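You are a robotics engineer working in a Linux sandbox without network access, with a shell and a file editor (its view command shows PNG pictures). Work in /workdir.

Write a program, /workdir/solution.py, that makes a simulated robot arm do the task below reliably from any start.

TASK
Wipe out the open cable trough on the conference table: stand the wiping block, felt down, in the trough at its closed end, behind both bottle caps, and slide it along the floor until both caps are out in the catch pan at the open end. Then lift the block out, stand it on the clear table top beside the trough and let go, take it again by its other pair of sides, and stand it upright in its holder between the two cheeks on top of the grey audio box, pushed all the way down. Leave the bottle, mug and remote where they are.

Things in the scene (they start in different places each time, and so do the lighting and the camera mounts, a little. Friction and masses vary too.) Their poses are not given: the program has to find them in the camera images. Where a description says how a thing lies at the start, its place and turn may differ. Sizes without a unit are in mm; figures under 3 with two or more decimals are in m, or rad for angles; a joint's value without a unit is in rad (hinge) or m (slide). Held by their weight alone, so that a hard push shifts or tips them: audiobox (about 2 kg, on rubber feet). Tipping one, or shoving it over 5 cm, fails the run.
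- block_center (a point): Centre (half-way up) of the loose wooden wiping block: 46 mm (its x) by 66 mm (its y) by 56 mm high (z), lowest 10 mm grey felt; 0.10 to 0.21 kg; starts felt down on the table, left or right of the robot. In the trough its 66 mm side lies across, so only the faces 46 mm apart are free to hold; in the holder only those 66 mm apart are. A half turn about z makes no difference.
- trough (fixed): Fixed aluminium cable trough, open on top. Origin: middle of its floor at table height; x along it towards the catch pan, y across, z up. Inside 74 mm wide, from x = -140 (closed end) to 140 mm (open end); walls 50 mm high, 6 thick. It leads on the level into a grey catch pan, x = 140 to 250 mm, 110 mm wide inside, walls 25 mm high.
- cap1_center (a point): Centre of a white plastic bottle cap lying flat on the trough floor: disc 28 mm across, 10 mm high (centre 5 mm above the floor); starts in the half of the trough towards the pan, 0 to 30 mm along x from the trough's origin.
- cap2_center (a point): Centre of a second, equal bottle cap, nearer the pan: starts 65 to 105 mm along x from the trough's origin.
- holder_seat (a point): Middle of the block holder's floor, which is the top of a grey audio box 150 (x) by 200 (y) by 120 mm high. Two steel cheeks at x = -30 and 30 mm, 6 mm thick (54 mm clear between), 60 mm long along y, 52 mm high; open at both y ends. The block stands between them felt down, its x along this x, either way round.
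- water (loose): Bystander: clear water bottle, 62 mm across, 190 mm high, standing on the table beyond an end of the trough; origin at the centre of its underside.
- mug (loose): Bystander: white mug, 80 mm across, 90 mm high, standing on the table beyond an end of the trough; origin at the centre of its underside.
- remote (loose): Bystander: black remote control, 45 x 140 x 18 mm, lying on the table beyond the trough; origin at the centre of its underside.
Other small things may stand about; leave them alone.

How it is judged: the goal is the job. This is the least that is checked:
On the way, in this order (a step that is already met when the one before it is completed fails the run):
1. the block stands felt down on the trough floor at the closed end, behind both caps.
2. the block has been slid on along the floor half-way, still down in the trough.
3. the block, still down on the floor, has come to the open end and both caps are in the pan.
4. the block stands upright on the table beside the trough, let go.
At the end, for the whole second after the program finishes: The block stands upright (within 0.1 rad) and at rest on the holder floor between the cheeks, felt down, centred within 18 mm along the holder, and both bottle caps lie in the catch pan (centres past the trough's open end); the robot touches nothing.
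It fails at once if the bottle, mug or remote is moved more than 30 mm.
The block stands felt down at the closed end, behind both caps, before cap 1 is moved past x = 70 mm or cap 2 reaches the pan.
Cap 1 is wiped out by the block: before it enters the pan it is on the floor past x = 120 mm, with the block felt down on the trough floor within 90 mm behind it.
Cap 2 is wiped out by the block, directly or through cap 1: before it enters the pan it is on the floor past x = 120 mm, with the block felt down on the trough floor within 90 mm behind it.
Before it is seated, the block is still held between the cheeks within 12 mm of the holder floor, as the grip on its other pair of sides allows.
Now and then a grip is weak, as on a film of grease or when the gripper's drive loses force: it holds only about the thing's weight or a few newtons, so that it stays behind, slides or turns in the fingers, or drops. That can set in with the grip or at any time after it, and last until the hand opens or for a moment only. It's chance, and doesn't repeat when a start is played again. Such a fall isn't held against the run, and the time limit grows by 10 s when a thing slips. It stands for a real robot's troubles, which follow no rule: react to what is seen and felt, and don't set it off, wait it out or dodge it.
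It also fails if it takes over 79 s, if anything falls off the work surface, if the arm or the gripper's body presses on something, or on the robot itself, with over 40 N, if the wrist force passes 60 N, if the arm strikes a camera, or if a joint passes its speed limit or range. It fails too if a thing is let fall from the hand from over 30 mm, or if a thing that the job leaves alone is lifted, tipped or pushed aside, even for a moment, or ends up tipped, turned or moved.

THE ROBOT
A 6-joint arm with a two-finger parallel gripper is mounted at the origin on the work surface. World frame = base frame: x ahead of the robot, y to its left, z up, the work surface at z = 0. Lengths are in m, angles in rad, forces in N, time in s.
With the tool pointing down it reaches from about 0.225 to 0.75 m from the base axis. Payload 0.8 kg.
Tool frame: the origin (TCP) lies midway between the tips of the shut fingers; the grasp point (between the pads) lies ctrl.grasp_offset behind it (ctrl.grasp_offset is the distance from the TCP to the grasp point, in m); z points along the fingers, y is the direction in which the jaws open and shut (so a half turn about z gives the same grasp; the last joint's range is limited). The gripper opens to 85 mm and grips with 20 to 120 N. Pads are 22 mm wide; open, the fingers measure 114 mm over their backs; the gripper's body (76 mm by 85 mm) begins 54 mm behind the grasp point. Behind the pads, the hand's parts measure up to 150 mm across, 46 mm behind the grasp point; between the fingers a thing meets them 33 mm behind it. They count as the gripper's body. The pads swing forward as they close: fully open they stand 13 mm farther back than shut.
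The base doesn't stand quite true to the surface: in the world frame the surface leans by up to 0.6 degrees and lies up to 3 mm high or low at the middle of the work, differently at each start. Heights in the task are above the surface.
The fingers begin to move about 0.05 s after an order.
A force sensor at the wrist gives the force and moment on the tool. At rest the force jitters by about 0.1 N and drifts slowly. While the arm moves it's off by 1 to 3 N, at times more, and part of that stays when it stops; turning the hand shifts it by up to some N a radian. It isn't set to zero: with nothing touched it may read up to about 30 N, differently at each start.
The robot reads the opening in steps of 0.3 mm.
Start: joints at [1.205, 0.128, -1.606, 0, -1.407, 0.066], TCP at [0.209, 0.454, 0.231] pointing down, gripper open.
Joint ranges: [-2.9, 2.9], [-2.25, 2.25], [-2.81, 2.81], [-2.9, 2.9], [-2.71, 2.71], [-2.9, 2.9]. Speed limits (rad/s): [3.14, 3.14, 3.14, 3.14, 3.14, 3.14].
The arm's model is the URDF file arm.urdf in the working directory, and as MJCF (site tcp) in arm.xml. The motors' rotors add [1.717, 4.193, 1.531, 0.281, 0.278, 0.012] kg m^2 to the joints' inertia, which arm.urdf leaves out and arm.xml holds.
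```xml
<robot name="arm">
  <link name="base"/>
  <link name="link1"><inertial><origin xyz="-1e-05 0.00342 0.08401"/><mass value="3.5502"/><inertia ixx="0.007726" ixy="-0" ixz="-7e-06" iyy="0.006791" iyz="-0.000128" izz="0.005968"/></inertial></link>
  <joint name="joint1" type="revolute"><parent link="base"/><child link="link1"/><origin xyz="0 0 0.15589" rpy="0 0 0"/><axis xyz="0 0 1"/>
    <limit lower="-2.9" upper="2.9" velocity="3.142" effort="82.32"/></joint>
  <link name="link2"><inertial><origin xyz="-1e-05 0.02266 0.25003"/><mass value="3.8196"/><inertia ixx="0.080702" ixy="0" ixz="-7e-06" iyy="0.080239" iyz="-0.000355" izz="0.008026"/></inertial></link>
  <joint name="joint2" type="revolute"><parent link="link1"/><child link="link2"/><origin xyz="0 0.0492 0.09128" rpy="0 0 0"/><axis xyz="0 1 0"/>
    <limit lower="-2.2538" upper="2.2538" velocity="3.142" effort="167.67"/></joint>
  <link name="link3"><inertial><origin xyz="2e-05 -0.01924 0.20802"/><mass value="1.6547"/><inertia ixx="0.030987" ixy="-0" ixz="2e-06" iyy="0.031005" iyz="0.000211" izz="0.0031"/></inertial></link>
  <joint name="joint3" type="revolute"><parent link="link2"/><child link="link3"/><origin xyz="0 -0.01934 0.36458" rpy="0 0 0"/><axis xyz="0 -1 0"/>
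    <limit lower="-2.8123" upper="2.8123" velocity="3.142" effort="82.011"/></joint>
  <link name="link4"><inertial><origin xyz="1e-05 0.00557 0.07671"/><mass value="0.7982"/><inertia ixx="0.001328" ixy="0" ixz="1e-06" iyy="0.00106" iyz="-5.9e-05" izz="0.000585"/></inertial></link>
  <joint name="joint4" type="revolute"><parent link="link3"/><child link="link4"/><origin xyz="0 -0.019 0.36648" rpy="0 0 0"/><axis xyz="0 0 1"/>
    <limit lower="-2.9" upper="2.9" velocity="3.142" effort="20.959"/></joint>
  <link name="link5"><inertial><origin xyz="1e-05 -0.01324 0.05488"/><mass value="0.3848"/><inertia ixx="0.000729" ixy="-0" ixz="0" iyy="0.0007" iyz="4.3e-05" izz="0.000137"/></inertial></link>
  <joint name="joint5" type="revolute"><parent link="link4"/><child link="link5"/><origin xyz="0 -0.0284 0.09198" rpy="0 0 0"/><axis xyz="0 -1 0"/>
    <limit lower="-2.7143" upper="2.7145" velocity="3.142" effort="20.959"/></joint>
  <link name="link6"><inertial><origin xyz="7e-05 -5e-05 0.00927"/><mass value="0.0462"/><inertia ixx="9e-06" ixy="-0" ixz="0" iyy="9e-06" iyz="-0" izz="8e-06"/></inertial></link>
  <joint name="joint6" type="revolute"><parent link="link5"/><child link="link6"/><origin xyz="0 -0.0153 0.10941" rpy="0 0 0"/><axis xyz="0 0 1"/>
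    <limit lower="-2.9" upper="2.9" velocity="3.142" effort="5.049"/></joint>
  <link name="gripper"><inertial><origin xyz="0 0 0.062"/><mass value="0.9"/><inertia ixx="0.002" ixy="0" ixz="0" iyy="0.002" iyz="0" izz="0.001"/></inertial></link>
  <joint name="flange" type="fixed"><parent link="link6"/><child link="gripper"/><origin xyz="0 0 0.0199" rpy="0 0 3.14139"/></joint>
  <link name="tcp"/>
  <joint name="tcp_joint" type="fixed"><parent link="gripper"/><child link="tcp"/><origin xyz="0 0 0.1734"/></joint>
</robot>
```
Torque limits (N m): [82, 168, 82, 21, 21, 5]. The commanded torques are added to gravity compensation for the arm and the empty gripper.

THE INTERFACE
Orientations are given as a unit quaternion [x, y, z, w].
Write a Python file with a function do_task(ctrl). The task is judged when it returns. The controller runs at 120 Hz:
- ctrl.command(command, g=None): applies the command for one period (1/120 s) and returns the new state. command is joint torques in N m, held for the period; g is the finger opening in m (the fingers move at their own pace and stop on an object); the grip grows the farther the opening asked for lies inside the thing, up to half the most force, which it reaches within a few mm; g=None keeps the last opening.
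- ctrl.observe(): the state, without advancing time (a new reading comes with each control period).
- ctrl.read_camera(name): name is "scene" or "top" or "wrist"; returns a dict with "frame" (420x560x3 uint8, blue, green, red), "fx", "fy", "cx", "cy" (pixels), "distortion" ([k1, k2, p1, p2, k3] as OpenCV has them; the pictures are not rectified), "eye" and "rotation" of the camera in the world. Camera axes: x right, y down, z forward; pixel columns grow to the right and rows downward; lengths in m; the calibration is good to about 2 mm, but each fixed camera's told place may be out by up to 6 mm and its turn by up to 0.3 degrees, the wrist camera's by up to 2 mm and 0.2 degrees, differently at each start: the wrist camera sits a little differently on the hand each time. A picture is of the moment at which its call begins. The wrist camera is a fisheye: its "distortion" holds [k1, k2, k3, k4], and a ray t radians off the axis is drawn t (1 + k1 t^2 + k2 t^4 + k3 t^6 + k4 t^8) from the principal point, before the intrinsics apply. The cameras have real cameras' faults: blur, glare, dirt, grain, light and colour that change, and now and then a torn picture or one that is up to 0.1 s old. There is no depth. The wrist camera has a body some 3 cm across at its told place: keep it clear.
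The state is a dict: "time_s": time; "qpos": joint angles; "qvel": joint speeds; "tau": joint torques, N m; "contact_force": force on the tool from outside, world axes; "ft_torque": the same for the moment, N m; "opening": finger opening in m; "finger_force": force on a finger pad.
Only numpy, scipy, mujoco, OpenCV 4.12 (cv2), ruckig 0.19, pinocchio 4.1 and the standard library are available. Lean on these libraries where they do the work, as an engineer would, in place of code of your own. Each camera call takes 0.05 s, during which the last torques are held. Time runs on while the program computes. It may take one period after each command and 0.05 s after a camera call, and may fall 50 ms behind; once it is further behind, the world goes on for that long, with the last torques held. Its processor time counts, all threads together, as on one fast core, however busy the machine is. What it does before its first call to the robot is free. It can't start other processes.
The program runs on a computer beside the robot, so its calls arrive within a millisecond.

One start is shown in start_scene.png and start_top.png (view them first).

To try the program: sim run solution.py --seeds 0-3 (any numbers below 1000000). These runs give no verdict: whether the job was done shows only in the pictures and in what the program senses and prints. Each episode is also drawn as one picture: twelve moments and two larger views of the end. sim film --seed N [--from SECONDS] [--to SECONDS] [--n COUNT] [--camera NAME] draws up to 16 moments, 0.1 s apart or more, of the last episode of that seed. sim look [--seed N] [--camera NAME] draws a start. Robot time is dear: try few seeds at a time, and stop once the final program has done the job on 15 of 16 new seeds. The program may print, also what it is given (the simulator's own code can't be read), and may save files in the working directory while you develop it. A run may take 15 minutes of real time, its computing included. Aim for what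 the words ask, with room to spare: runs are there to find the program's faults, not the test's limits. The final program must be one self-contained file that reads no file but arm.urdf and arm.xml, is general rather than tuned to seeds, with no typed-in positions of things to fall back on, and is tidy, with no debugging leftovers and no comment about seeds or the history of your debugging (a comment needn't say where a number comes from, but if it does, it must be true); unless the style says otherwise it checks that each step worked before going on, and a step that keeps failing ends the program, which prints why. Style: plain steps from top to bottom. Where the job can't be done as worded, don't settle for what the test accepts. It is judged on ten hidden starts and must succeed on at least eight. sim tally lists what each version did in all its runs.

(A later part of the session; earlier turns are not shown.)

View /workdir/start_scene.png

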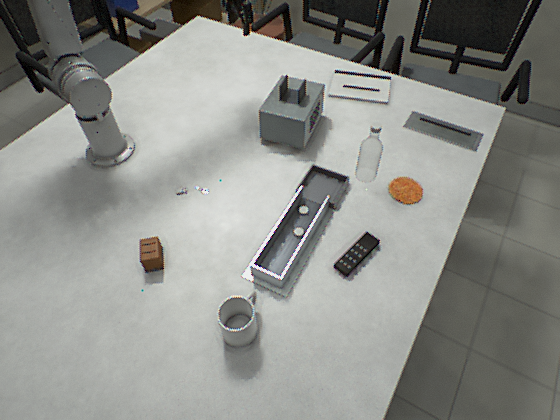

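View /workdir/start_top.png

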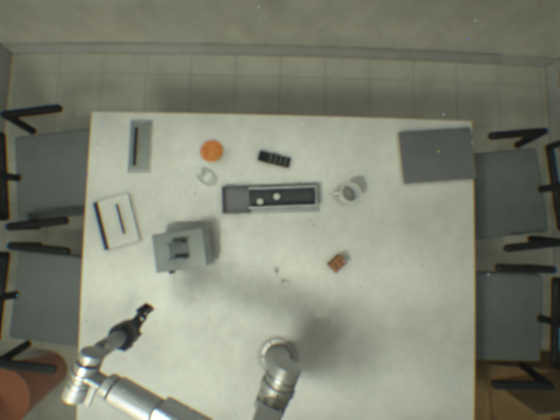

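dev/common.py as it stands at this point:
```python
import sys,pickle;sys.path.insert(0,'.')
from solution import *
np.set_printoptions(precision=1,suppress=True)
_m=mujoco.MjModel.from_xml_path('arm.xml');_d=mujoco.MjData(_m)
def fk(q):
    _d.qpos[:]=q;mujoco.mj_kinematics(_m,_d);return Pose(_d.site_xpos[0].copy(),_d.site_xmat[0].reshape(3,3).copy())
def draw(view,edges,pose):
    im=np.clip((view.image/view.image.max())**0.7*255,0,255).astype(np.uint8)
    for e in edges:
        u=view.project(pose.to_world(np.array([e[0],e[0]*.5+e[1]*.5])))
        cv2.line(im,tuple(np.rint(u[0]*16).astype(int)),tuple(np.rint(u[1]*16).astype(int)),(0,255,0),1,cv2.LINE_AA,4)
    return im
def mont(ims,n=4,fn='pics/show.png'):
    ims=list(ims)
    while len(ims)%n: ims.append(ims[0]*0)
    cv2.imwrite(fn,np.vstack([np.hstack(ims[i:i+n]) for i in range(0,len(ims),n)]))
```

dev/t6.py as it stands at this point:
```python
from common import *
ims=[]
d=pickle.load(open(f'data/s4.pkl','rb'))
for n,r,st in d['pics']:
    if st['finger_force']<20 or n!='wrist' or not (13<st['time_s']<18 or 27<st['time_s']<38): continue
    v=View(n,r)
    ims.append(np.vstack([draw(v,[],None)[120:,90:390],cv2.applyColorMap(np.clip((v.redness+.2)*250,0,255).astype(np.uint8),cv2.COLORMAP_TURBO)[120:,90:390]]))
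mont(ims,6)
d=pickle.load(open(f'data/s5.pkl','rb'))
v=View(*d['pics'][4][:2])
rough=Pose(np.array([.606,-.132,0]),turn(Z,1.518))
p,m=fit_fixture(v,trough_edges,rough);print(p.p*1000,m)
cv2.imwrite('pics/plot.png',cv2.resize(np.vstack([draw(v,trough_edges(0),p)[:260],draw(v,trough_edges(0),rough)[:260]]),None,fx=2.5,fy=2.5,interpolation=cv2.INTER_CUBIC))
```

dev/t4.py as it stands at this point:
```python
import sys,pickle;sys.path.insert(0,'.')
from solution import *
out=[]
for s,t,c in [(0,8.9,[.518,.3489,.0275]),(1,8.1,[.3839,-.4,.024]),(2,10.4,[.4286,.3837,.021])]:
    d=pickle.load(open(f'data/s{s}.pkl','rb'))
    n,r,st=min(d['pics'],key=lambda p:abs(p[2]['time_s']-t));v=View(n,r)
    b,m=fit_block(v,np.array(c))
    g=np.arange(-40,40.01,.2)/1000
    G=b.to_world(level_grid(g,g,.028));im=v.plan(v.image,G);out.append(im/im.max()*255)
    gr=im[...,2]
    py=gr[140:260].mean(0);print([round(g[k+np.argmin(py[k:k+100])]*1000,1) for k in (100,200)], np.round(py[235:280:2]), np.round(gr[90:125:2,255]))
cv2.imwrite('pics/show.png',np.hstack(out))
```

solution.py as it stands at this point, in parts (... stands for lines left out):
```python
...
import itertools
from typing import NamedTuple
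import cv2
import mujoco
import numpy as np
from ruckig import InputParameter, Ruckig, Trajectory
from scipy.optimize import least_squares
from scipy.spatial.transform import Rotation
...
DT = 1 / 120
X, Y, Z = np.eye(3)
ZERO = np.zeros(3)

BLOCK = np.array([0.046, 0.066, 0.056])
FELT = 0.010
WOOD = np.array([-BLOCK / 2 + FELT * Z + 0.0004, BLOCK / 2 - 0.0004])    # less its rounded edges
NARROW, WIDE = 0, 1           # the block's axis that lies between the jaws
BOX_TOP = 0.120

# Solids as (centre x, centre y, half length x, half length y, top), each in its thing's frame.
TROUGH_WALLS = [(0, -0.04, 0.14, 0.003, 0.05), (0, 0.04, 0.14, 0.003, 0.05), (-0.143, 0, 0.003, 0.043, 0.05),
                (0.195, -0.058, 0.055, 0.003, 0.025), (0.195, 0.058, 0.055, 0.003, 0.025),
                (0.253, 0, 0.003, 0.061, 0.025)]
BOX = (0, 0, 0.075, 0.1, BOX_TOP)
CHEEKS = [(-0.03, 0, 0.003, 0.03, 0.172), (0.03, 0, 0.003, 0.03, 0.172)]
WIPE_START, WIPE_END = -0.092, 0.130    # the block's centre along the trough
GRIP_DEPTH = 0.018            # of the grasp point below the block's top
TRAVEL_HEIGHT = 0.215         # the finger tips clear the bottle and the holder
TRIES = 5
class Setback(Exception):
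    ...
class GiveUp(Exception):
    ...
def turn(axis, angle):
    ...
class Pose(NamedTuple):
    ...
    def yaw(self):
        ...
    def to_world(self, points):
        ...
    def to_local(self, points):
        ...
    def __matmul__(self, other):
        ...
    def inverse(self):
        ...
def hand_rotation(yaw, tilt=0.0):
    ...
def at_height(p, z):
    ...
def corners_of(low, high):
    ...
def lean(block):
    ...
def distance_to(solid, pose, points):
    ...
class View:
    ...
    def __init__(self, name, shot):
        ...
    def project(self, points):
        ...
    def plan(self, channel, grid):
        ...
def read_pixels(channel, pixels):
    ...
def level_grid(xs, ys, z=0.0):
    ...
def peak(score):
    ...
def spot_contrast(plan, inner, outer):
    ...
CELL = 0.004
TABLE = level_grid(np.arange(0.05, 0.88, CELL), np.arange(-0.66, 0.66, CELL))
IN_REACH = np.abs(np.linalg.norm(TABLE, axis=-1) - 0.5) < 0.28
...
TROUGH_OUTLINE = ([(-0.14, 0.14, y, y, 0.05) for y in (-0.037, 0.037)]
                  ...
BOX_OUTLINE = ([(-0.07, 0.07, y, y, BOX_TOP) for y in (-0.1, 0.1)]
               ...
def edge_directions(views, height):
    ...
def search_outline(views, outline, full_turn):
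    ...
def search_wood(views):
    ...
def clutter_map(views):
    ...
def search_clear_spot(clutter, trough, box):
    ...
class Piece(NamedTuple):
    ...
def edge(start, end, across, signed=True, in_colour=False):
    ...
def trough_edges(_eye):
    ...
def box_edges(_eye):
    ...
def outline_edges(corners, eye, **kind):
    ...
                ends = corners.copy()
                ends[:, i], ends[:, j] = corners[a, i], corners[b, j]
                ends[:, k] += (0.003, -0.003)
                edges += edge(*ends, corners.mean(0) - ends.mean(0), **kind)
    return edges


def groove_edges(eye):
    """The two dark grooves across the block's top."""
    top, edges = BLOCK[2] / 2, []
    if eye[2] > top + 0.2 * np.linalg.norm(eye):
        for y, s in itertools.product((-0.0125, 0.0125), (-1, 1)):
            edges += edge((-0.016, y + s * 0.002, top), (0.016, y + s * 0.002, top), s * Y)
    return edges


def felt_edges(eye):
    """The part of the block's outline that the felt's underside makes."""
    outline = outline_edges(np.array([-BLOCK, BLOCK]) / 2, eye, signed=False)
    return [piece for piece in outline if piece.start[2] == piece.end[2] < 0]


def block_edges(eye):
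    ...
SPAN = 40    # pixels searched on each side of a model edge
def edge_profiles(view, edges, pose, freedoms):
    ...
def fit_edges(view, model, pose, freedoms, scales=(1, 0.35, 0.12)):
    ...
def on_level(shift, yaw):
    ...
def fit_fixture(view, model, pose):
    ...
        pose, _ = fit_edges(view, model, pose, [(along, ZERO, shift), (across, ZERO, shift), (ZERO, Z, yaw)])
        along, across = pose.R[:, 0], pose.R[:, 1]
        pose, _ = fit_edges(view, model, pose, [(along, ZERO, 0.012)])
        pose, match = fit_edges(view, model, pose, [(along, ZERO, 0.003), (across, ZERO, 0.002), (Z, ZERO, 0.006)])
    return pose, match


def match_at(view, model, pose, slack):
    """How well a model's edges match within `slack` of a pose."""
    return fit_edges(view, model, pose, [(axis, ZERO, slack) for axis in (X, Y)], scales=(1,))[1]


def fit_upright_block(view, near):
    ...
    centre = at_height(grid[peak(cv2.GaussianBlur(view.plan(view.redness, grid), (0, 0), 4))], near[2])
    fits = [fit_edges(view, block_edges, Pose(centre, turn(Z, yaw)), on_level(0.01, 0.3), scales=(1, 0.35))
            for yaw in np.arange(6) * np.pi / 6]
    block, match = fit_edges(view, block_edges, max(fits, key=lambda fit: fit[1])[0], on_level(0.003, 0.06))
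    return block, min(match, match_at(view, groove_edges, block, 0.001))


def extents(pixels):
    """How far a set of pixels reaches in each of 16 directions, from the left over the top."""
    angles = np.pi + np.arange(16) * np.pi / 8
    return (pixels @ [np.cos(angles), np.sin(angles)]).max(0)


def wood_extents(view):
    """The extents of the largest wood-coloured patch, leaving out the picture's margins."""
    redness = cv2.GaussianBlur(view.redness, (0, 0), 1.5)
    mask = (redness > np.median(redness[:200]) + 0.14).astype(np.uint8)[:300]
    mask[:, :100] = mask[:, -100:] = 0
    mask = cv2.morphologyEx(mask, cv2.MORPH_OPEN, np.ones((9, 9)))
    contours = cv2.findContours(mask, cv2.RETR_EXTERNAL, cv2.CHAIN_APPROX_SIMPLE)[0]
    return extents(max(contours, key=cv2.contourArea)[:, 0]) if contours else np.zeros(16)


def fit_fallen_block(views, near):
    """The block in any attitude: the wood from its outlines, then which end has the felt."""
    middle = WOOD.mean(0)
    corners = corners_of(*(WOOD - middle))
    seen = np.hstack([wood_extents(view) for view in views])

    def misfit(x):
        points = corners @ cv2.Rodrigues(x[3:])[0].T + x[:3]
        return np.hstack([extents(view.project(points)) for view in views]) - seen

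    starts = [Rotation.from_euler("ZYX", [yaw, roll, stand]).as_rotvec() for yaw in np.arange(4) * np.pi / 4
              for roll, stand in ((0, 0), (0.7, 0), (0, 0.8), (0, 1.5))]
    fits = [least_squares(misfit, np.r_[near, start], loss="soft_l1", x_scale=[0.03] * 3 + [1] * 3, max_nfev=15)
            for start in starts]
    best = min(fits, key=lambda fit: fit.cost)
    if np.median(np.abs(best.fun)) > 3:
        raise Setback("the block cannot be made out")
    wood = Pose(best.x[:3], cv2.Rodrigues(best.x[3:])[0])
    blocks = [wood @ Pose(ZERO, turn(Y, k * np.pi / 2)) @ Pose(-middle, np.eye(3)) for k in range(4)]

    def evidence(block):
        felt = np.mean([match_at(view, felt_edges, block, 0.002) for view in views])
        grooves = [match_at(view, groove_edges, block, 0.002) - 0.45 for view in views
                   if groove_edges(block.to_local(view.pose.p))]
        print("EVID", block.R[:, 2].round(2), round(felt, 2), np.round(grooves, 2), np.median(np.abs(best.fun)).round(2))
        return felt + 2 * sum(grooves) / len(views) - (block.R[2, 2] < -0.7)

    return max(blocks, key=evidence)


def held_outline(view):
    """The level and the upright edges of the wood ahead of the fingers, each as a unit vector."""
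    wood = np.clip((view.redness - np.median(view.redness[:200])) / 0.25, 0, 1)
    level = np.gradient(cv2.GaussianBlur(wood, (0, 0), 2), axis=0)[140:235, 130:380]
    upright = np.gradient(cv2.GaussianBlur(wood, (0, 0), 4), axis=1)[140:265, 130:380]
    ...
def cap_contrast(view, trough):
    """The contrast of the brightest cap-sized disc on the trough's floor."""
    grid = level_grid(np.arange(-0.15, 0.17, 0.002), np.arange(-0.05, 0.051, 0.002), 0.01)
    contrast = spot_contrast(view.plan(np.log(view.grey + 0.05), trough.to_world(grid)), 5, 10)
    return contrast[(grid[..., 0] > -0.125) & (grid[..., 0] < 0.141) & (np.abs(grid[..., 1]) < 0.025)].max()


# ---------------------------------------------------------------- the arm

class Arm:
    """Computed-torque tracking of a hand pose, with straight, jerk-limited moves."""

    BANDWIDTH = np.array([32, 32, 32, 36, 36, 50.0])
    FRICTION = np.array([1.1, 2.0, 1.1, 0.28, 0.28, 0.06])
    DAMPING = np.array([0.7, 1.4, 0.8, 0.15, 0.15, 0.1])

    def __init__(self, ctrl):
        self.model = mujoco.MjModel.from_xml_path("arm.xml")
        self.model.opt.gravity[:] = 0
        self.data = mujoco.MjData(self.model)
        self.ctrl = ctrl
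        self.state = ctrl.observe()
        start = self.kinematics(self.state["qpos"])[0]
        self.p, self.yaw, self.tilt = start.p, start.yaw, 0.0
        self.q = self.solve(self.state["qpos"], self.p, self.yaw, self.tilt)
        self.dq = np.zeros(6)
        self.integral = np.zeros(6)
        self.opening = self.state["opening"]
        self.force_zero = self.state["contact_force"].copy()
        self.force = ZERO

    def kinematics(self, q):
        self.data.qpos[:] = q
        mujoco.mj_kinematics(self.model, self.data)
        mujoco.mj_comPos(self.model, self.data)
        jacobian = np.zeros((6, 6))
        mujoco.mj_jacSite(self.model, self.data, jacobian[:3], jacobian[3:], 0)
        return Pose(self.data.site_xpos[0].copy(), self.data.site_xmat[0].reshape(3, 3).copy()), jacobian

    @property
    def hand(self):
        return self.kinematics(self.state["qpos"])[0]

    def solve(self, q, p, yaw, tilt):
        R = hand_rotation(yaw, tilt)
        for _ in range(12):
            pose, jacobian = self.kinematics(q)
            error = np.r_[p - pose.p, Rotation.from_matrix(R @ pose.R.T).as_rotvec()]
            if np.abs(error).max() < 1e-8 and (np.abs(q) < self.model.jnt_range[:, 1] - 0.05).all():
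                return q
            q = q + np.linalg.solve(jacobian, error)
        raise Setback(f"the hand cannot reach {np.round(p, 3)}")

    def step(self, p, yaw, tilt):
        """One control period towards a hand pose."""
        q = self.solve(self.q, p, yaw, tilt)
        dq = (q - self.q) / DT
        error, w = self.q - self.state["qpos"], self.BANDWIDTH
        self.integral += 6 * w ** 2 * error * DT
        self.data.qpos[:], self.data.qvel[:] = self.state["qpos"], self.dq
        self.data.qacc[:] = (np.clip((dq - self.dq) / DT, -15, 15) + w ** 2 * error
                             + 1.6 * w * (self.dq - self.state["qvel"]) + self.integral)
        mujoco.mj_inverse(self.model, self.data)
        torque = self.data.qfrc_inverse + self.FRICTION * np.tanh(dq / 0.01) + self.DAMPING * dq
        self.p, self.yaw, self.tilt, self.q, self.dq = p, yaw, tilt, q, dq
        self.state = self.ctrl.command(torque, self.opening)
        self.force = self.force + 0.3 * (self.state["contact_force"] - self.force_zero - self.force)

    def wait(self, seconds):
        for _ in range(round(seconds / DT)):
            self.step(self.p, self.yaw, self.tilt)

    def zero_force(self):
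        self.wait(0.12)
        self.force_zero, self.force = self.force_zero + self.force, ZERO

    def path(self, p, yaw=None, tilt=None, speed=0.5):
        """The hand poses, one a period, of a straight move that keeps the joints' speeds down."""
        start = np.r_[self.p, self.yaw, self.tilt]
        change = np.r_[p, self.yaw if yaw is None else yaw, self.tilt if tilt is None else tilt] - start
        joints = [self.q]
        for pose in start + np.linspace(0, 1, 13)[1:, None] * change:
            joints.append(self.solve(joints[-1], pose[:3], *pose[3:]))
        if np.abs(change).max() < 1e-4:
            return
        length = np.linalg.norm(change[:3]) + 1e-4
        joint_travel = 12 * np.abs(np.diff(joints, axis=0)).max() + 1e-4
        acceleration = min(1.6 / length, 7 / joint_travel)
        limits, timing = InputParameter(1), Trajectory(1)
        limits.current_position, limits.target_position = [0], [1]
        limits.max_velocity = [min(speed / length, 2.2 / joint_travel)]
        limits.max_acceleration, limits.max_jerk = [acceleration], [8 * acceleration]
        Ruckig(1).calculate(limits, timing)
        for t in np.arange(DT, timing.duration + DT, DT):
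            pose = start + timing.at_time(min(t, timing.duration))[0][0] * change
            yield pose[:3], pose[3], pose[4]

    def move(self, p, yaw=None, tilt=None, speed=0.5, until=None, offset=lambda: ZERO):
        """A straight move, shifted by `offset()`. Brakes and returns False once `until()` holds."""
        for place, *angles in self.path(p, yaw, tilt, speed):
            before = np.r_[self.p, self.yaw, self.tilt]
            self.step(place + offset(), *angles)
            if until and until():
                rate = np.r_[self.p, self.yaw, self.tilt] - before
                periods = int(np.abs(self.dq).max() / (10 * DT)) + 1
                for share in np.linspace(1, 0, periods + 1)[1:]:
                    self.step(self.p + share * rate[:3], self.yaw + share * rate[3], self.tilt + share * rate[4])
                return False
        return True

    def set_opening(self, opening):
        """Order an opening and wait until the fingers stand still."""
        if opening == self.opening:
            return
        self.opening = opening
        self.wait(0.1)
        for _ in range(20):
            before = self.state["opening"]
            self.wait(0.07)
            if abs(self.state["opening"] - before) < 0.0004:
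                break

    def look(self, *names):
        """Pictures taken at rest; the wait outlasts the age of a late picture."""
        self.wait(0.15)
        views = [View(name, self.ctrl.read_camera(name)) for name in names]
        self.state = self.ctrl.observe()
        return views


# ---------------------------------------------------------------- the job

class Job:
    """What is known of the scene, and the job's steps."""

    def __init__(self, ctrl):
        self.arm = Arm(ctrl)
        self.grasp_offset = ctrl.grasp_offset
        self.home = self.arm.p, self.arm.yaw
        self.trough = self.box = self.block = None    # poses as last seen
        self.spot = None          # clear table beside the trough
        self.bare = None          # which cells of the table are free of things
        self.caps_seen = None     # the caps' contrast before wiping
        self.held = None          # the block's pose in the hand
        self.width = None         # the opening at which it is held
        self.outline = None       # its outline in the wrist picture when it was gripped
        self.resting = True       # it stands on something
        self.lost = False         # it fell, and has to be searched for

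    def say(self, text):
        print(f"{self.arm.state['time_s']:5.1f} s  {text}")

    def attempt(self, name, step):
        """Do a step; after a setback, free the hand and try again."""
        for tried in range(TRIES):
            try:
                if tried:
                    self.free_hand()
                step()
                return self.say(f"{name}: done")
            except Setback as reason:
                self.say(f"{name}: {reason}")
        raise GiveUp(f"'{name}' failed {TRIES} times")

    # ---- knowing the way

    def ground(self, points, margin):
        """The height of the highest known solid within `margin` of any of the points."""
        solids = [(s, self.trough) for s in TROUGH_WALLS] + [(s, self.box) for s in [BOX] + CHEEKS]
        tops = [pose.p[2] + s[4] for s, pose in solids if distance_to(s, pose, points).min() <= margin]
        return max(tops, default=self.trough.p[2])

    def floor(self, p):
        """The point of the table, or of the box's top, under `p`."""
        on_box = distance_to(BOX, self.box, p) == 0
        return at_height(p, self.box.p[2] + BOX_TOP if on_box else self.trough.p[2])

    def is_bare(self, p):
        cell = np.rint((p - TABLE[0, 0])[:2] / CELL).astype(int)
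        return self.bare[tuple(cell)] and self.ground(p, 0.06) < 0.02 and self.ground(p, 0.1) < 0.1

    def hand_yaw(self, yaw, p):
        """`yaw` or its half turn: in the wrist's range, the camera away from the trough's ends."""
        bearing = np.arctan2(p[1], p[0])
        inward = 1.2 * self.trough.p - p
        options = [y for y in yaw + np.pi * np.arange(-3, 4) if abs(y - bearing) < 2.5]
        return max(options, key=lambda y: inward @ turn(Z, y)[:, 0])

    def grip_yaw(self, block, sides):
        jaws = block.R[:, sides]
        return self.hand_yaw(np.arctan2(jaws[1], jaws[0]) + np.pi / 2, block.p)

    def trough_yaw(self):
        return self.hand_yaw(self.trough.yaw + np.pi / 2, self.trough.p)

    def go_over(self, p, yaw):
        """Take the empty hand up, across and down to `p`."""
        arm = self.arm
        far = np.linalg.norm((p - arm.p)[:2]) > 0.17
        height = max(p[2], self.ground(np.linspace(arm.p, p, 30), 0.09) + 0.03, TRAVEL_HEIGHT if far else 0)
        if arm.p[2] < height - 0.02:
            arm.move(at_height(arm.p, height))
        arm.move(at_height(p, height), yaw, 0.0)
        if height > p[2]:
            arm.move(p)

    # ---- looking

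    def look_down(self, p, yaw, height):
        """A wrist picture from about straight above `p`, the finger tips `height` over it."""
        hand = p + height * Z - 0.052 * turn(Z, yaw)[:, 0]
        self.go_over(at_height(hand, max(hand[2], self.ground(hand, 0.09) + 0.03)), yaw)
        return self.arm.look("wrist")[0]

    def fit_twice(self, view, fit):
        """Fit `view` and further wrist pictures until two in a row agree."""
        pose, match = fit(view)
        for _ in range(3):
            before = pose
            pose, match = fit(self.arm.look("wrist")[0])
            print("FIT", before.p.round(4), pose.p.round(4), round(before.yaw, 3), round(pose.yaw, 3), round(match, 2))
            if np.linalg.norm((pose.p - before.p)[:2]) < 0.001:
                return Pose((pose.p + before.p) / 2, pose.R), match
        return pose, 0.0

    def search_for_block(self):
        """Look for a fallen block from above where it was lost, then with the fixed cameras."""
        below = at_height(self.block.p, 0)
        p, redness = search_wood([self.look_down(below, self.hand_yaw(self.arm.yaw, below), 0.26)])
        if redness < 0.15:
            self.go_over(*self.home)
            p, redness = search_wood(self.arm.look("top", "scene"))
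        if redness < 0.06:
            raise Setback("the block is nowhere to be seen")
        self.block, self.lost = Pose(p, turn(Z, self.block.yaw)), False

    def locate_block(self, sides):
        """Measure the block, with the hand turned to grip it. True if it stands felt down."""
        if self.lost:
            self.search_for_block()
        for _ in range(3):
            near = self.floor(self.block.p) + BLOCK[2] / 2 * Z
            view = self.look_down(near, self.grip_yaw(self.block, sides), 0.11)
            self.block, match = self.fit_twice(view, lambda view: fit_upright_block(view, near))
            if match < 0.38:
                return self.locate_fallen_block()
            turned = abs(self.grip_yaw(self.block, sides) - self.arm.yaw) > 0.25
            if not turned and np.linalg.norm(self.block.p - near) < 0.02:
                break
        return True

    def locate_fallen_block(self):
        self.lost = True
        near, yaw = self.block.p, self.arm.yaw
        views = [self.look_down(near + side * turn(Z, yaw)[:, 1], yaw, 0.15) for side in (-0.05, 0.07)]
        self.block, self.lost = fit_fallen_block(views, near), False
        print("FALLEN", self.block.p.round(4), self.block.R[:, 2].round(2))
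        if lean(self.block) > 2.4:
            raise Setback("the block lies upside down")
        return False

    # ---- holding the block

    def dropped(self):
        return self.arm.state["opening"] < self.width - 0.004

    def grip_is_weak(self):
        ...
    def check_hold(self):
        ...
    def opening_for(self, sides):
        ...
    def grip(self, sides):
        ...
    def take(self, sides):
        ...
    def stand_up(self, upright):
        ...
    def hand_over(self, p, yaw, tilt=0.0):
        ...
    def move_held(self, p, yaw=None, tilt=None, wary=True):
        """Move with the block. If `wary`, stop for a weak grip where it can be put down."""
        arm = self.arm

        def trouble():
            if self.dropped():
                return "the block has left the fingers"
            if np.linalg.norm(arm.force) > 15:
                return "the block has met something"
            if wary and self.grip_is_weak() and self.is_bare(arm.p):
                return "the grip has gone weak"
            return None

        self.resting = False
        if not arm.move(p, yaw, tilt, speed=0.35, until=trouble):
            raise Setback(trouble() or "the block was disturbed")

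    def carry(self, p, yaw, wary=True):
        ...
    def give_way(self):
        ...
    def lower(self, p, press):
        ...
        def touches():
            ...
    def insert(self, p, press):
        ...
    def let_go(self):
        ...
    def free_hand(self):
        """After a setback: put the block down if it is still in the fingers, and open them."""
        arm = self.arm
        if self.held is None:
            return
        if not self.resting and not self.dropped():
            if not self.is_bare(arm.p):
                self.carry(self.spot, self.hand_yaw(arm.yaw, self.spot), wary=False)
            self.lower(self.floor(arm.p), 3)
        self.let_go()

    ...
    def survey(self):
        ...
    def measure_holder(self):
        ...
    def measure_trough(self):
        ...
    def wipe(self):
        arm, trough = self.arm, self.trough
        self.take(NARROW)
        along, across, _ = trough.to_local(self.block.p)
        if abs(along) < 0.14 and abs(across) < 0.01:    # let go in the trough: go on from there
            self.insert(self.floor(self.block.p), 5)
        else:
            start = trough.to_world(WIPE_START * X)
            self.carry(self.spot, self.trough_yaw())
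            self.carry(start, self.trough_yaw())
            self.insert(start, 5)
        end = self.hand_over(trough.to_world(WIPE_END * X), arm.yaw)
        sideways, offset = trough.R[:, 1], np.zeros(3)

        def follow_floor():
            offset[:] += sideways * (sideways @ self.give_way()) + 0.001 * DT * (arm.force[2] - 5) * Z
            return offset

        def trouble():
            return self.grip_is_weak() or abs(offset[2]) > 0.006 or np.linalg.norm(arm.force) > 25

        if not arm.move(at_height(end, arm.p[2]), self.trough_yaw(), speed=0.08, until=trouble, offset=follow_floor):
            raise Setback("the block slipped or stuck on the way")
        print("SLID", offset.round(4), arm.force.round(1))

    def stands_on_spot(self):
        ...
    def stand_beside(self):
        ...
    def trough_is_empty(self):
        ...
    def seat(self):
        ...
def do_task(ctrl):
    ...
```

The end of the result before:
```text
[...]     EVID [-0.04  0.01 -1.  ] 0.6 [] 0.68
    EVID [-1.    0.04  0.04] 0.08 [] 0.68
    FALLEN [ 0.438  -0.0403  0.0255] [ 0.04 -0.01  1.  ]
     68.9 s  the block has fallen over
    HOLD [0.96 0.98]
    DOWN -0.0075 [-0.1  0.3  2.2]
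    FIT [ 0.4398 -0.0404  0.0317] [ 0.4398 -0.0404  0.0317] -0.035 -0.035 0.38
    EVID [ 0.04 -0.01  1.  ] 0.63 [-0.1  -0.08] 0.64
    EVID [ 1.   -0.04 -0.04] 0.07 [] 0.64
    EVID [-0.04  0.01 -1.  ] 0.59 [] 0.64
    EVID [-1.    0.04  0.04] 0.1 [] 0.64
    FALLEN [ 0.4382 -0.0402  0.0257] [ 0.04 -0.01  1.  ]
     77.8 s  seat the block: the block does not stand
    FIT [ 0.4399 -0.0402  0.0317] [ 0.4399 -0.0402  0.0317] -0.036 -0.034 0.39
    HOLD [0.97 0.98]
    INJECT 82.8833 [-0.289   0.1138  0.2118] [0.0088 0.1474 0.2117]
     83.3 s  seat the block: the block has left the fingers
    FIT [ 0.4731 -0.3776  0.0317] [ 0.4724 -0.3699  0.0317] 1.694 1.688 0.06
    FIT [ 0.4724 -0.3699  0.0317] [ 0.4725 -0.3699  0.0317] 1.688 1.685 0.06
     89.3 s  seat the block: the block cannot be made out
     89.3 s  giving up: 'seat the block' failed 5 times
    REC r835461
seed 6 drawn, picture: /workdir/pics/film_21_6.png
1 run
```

```bash
cd /workdir; python - <<'E'
import sys;sys.path.insert(0,'dev')
from common import *
d=pickle.load(open('data/s6.pkl','rb'))
P=[p for p in d['pics'] if p[0]=='wrist']
sel=[p for p in P if 7<p[2]['time_s']<11 or p[2]['time_s']>83]+[min(P,key=lambda p:abs(p[2]['time_s']-t)) for t in (36.5,38.5)]
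d=pickle.load(open('data/s5.pkl','rb'));sel+=d['pics'][-1:]
ims=[]
for p in sel:
    im=p[1]['frame'].copy();cv2.putText(im,'%.1f'%p[2]['time_s'],(5,25),0,.8,(0,255,0),2);ims.append(im)
mont(ims,4,'pics/a.png')
E
python dev/show.py 6 30 60; sim film --seed 5 --from 16.2 --to 17.4 --n 8
```

View /workdir/pics/a.png

View /workdir/pics/plot.png

View /workdir/pics/film_20_5.png

```text
picture: /workdir/pics/part_0_5.png
```

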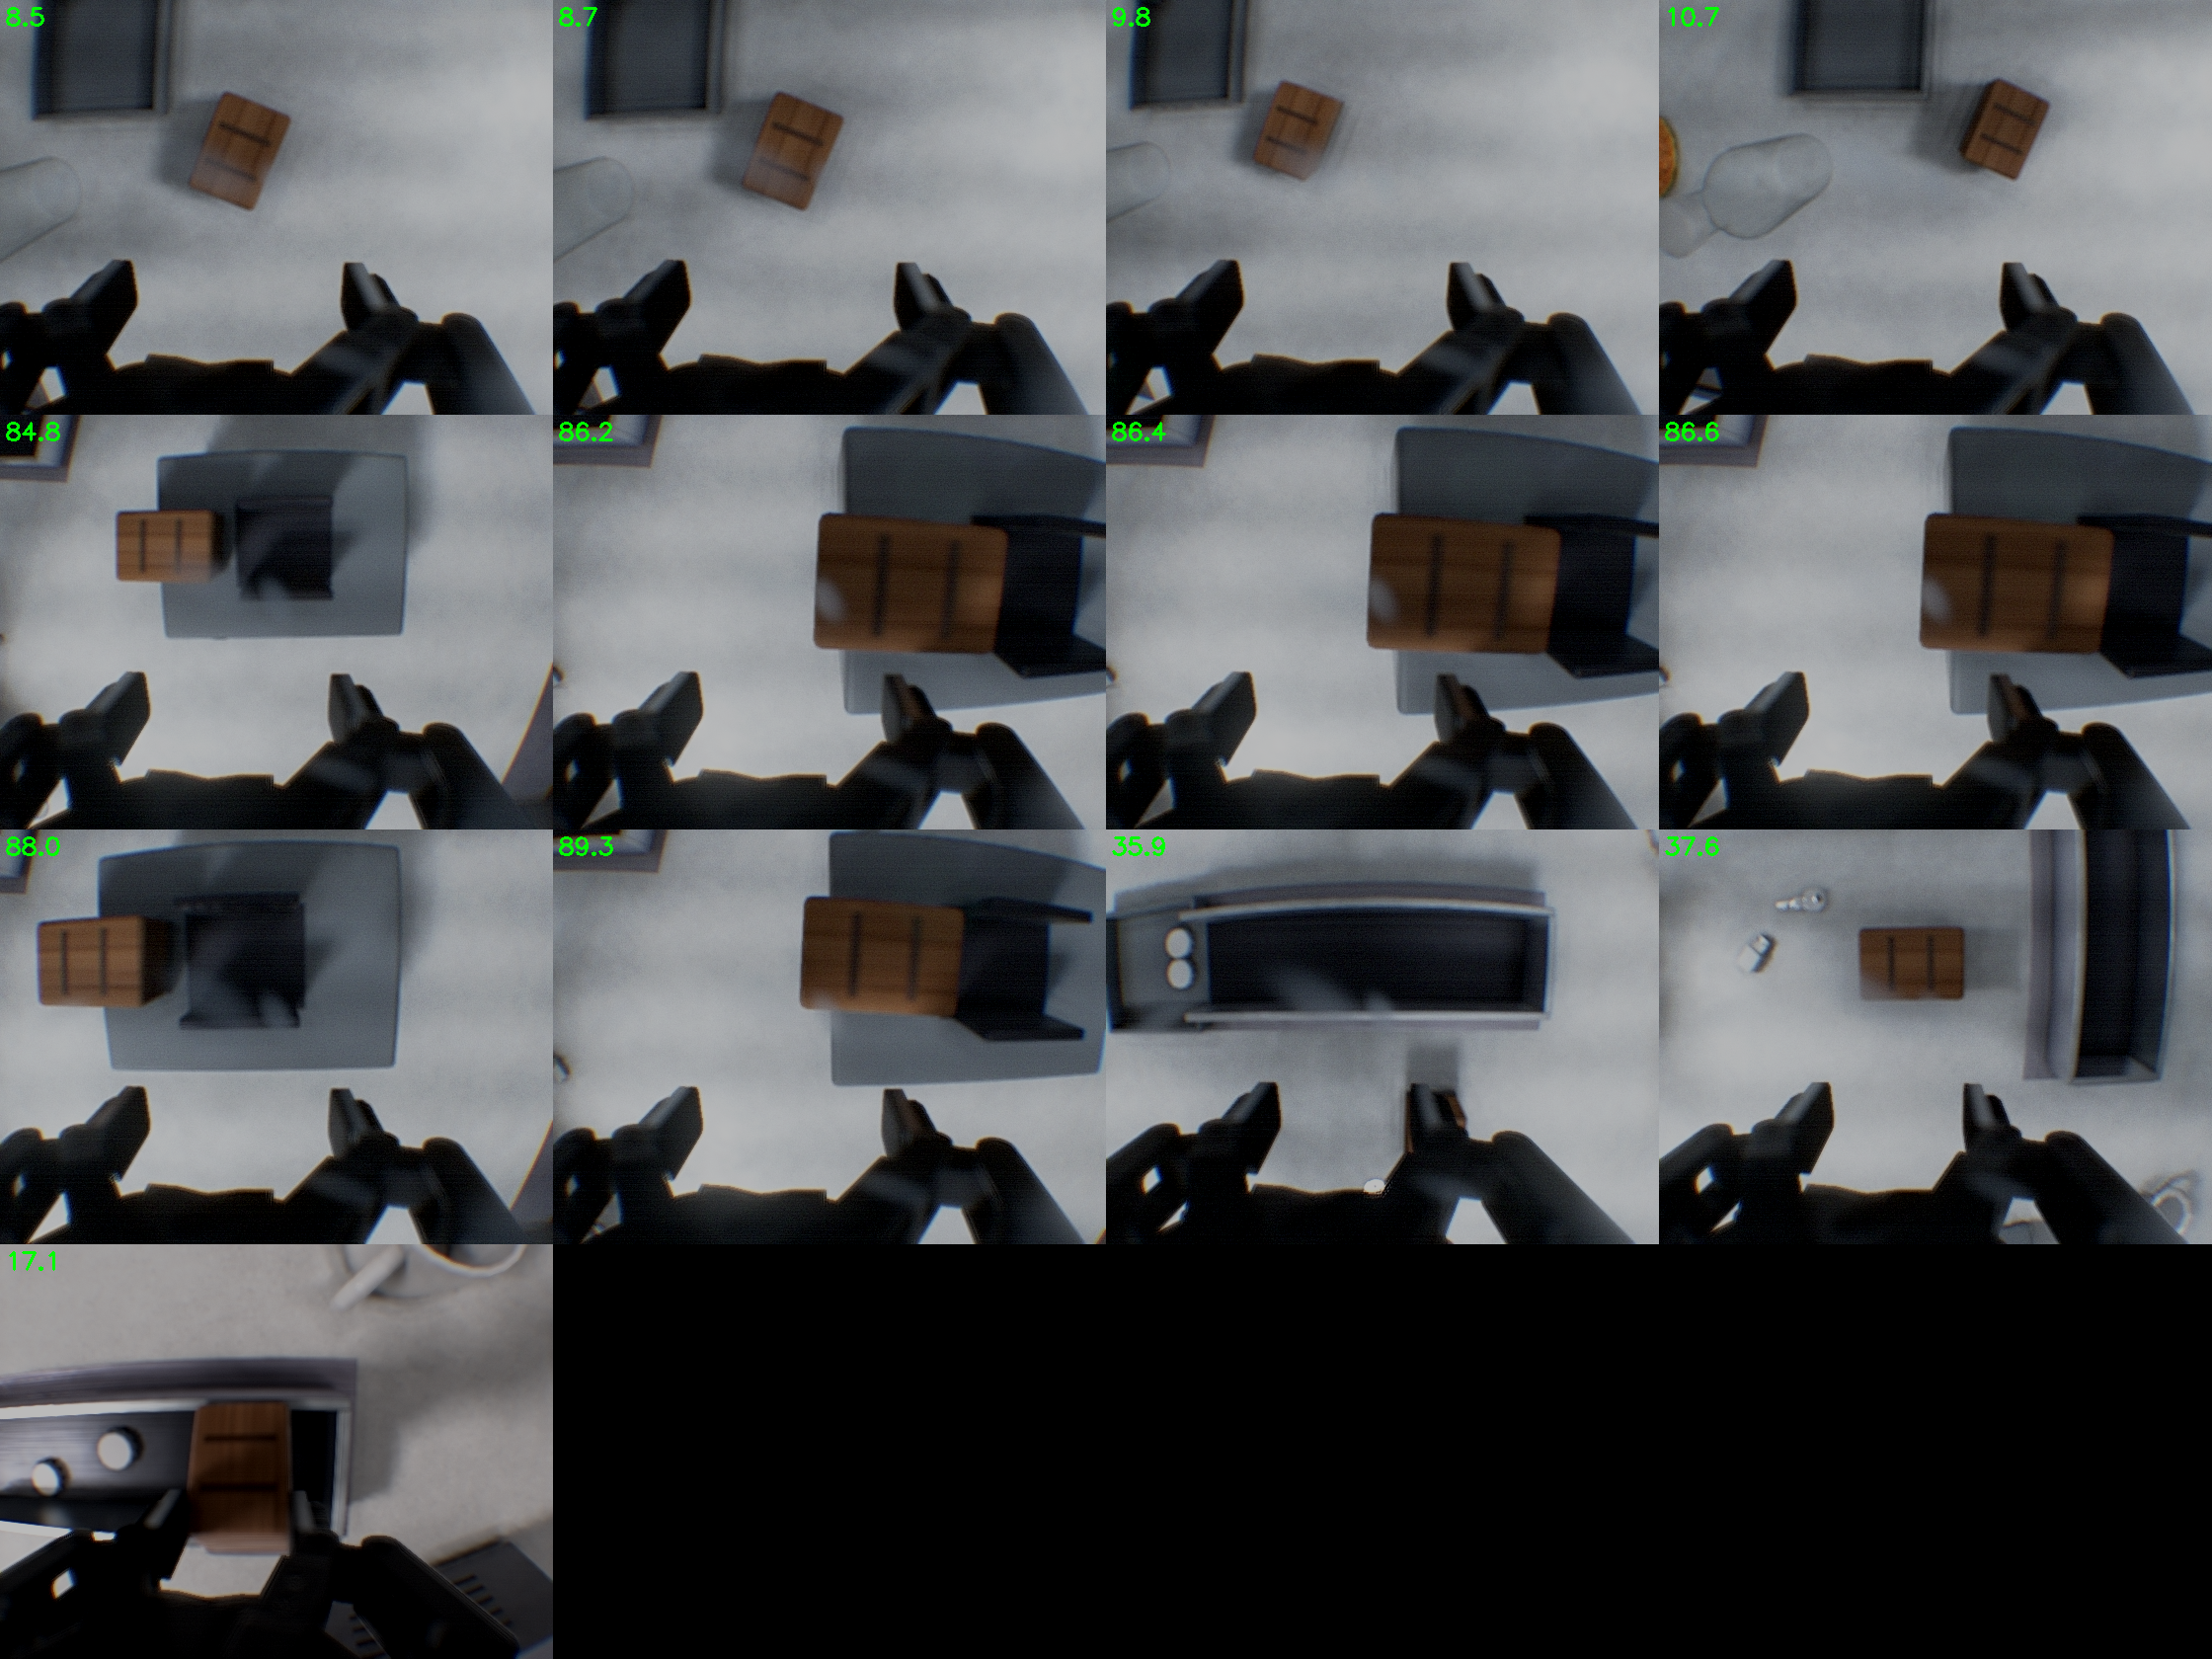

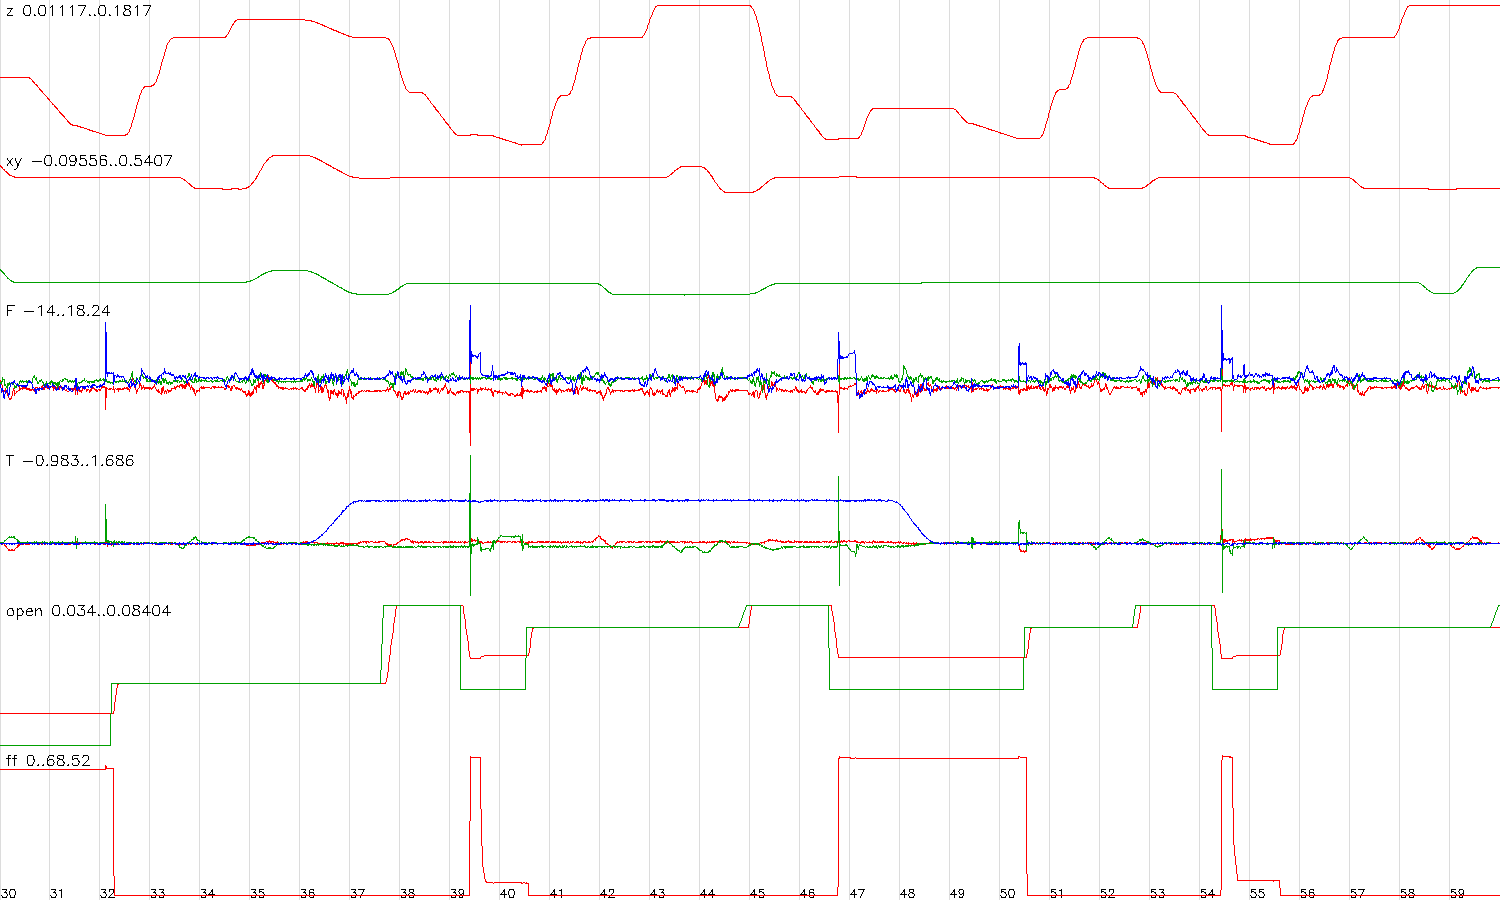

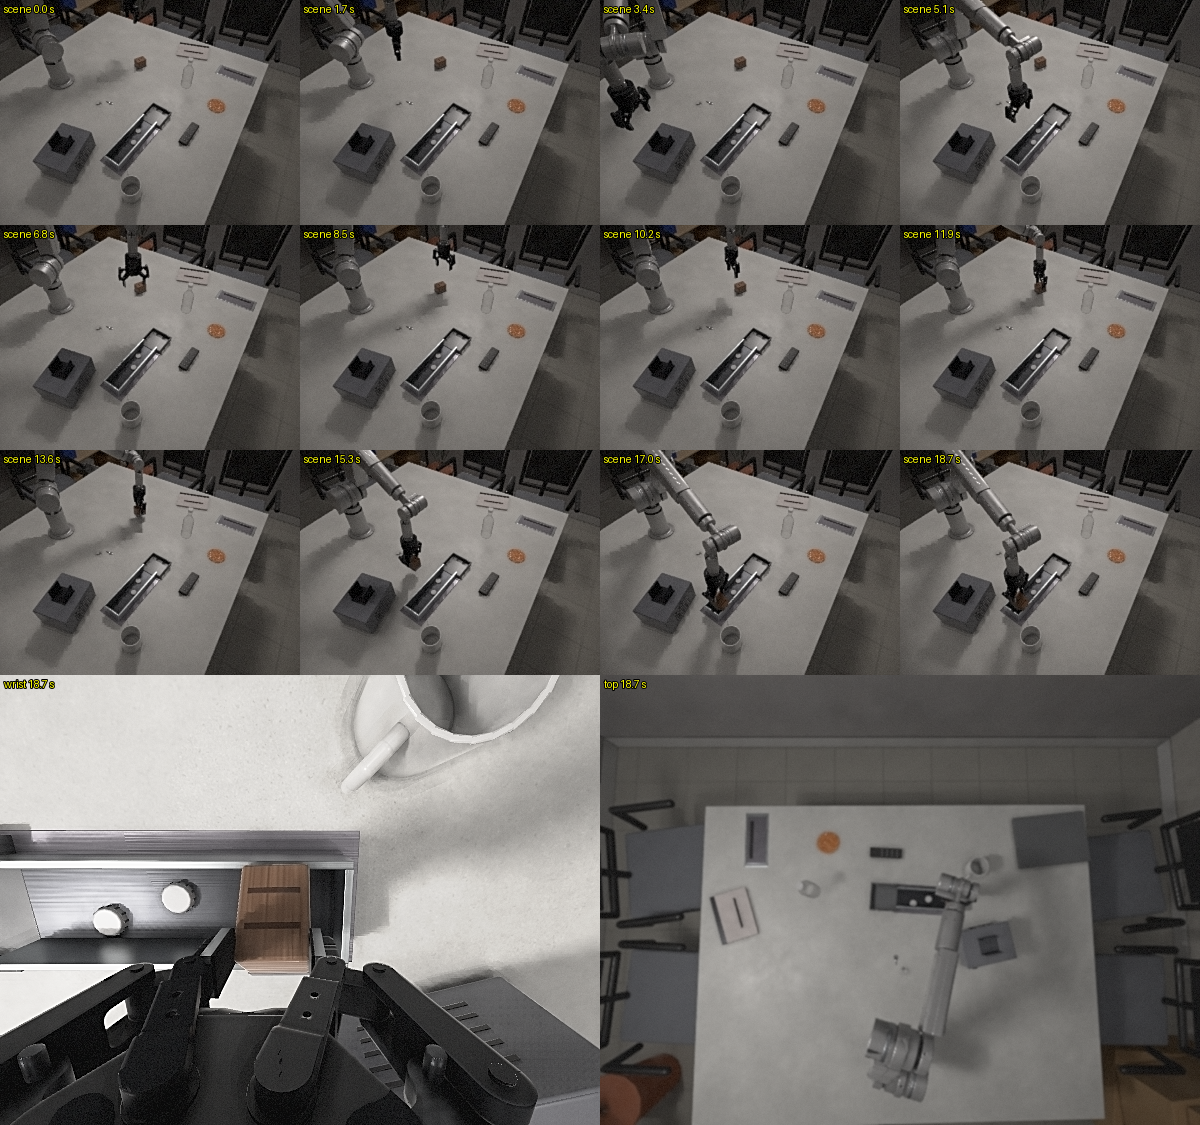

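```bash
cd /workdir; python - <<'E'
s=open('solution.py').read()
def rep(a,b):
    global s
    assert s.count(a)==1,a
    s=s.replace(a,b)
a=s.index('def groove_edges'); b=s.index('def felt_edges')
s=s[:a]+'''def sees_top(eye):
    return eye[2] > BLOCK[2] / 2 + 0.2 * np.linalg.norm(eye)


def groove_edges(eye):
    top, edges = BLOCK[2] / 2, []
    for y, s in itertools.product(GROOVES if sees_top(eye) else (), (-1, 1)):
        edges += edge((-0.016, y + s * 0.002, top), (0.016, y + s * 0.002, top), s * Y)
    return edges


'''+s[b:]
rep("NARROW, WIDE = 0, 1","GROOVES = (-0.0125, 0.0125)   # y of the two dark grooves across its top\nNARROW, WIDE = 0, 1")
a=s.index('def match_at'); b=s.index('def extents')
s=s[:a]+'''def groove_darkness(view, block):
    """By what share the picture is darker where the block's grooves should be than beside them."""
    darkness = []
    for y in GROOVES:
        grid = level_grid(np.linspace(-0.014, 0.014, 15), y + np.arange(-8, 9) * 0.001, BLOCK[2] / 2)
        light = (view.plan(view.grey, block.to_world(grid)) ** 2).mean(0)
        darkness.append(max(1 - light[k] / min(light[k - 6], light[k + 6]) for k in range(6, 11)))
    return np.mean(darkness)


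def fit_standing_block(view, near):
    """The block that stands with its centre about at `near`."""
    grid = level_grid(np.arange(-0.08, 0.08, CELL), np.arange(-0.08, 0.08, CELL)) + near + 0.02 * Z
    centre = at_height(grid[peak(cv2.GaussianBlur(view.plan(view.redness, grid), (0, 0), 4))], near[2])
    fits = [fit_edges(view, block_edges, Pose(centre, turn(Z, yaw)), on_level(0.01, 0.3), scales=(1, 0.35))
            for yaw in np.arange(6) * np.pi / 6]
    return fit_edges(view, block_edges, max(fits, key=lambda fit: fit[1])[0], on_level(0.003, 0.06))


'''+s[b:]
rep("    mask[:, :100] = mask[:, -100:] = 0\n","    mask[:, :70] = mask[:, -70:] = 0\n")
rep('''    middle = WOOD.mean(0)
    corners = corners_of(*(WOOD - middle))
''','''    middle, rounding = WOOD.mean(0), 0.003
    corners = corners_of(WOOD[0] - middle + rounding, WOOD[1] - middle - rounding)
''')
rep('''        return np.hstack([extents(view.project(points)) for view in views]) - seen
''','''        return np.hstack([extents(view.project(points)) + rounding * view.K[0, 0] / np.linalg.norm(view.pose.p - x[:3])
                          for view in views]) - seen
''')
a=s.index('    def evidence'); b=s.index('    return max(blocks')
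s=s[:a]+'''    def evidence(block):
        total = -1.0 if lean(block) > 2.4 else 0.0    # felt up would have hidden the wood
        for view in views:
            total += fit_edges(view, felt_edges, block, [(X, ZERO, 0.002), (Y, ZERO, 0.002)], scales=(1,))[1]
            if sees_top(block.to_local(view.pose.p)):
                total += np.clip(6 * (groove_darkness(view, block) - GROOVES_SEEN), -0.6, 0.6)
        print("EVID", block.R[:, 2].round(2), round(total, 2), np.median(np.abs(best.fun)).round(2))
        return total

'''+s[b:]
rep("TRIES = 5\n","GROOVES_SEEN = 0.14           # the least darkness that counts as grooves\nTRIES = 5\n")
a=s.index('    def floor(self'); b=s.index('    def is_bare')
s=s[:a]+'''    def on_table(self, p):
        return at_height(p, self.trough.p[2])

'''+s[b:]
rep("self.lower(self.floor(arm.p), 3)","self.lower(self.on_table(arm.p), 3)")
rep("self.insert(self.floor(self.block.p), 5)","self.insert(self.on_table(self.block.p), 5)")
a=s.index('    def search_for_block'); b=s.index('    # ---- holding the block')
s=s[:a]+'''    def look_from_on_high(self, p):
        """A wrist picture from high enough to clear the block, wherever near `p` it has landed."""
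        p = at_height(p, 0)
        height = 0.27 if distance_to(BOX, self.box, p) < 0.12 else TRAVEL_HEIGHT
        return self.look_down(p, self.hand_yaw(self.arm.yaw, p), height)

    def locate_fallen(self):
        """Search near where the block was lost, else everywhere; then measure it from two sides."""
        self.lost = True
        near, redness = search_wood([self.look_from_on_high(self.block.p)])
        if redness < 0.15:
            self.go_over(*self.home)
            near, redness = search_wood(self.arm.look("top", "scene"))
        if redness < 0.06:
            raise Setback("the block is nowhere to be seen")
        self.block = Pose(near, np.eye(3))
        jaws = self.arm.hand.R[:, 1]
        views = [self.look_from_on_high(near + side * jaws) for side in (-0.065, 0.035)]
        self.block, self.lost = fit_fallen_block(views, near), False
        print("FALLEN", self.block.p.round(4), self.block.R[:, 2].round(2))

    def locate_standing(self, sides, by_grooves):
        """Measure a block that stands on the table or the box, the hand turned to grip it."""
        block = self.block
        floor = self.box.p[2] + BOX_TOP if block.p[2] > BOX_TOP else self.trough.p[2]
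        for _ in range(3):
            near = at_height(block.p, floor + BLOCK[2] / 2)
            view = self.look_down(near, self.grip_yaw(block, sides), 0.11)
            block, match = self.fit_twice(view, lambda view: fit_standing_block(view, near))
            print("GROOVE", round(groove_darkness(view, block), 2))
            if match < 0.45 or (by_grooves and groove_darkness(view, block) < GROOVES_SEEN):
                return False
            turned = abs(self.grip_yaw(block, sides) - self.arm.yaw) > 0.25
            if not turned and np.linalg.norm(block.p - near) < 0.02:
                break
        self.block = block
        return True

    def locate_block(self, sides):
        """Measure the block however it lies. True if it stands felt down."""
        if not self.lost and self.locate_standing(sides, by_grooves=True):
            return True
        self.locate_fallen()
        return lean(self.block) < 0.25 and self.locate_standing(sides, by_grooves=False)

'''+s[b:]
rep('''        arm = self.arm

        def trouble():
            if self.dropped():''','''        arm = self.arm
        most_force = np.linalg.norm(arm.force) + 12

        def trouble():
            if self.dropped():''')
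rep("if np.linalg.norm(arm.force) > 15:","if np.linalg.norm(arm.force) > most_force:")
open('solution.py','w').write(s)
E
cat > dev/t10.py <<'E'
from common import *
import glob
np.set_printoptions(precision=2)
for s in range(7):
    d=pickle.load(open(f'data/s{s}.pkl','rb'));o=[]
    for n,r,st in d['pics'][6:]:
        h=fk(st['qpos'])
        if n!='wrist' or st['finger_force']>1 or not .125<h.p[2]<.155: continue
        v=View(n,r);b,m=fit_standing_block(v,at_height(h.p+.052*h.R[:,0],h.p[2]-.11 if s>2 or s==0 else h.p[2]-.12))
        o.append('%.2f/%.2f/%.2f'%(m,groove_darkness(v,b),groove_darkness(v,Pose(b.p,b.R@turn(Z,np.pi/2)))))
    print(s,*o[::2])
P=pickle.load(open(f'data/s6.pkl','rb'))['pics']
for ts in ((9.8,10.7),(43.8,44.8),(88,89.3)):
    vs=[View(*min(P,key=lambda p:abs(p[2]['time_s']-t))[:2]) for t in ts]
    print(fit_fallen_block(vs,at_height(vs[0].pose.p,.04)).p*1000)
E
python dev/t10.py
```

```text
0 0.75/0.44/-0.06 0.72/0.38/0.02 0.71/0.41/0.02
1 0.67/0.68/-0.03
2 0.72/0.34/0.02
3 0.72/0.47/0.11 0.71/0.46/0.10 0.73/0.43/0.08
4 0.73/0.44/0.13 0.73/0.44/0.14 0.75/0.42/0.09 0.74/0.41/0.08 0.75/0.42/0.08 0.75/0.42/0.09 0.76/0.41/0.09 0.76/0.45/0.09
5 0.79/0.69/0.01 0.77/0.66/-0.02
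6 0.63/0.19/0.09 0.63/0.32/0.07 0.63/0.33/0.08 0.61/0.33/0.06 0.60/0.31/0.04 0.63/0.37/0.05 0.63/0.36/0.09 0.63/0.37/0.08 0.64/0.38/0.06 0.63/0.37/0.05 0.31/-0.05/0.17 0.32/-0.02/0.17
EVID [ 0.93 -0.38  0.  ] 0.31 0.66
EVID [-0.01 -0.02 -1.  ] -0.11 0.66
EVID [-0.93  0.38 -0.  ] 0.37 0.66
EVID [0.01 0.02 1.  ] 2.28 0.66
[485.86 297.05  32.15]
EVID [-0.03 -1.    0.02] 0.16 0.39
EVID [0.03 0.02 1.  ] 1.73 0.39
EVID [ 0.03  1.   -0.02] 0.15 0.39
EVID [-0.03 -0.02 -1.  ] 0.0 0.39
[440.5  -42.69  31.62]
Traceback (most recent call last):
  File "/workdir/dev/t10.py", line 15, in <module>
    print(fit_fallen_block(vs,at_height(vs[0].pose.p,.04)).p*1000)
          ~~~~~~~~~~~~~~~~^^^^^^^^^^^^^^^^^^^^^^^^^^^^^^^^
  File "/workdir/solution.py", line 408, in fit_fallen_block
    raise Setback("the block cannot be made out")
solution.Setback: the block cannot be made out
```

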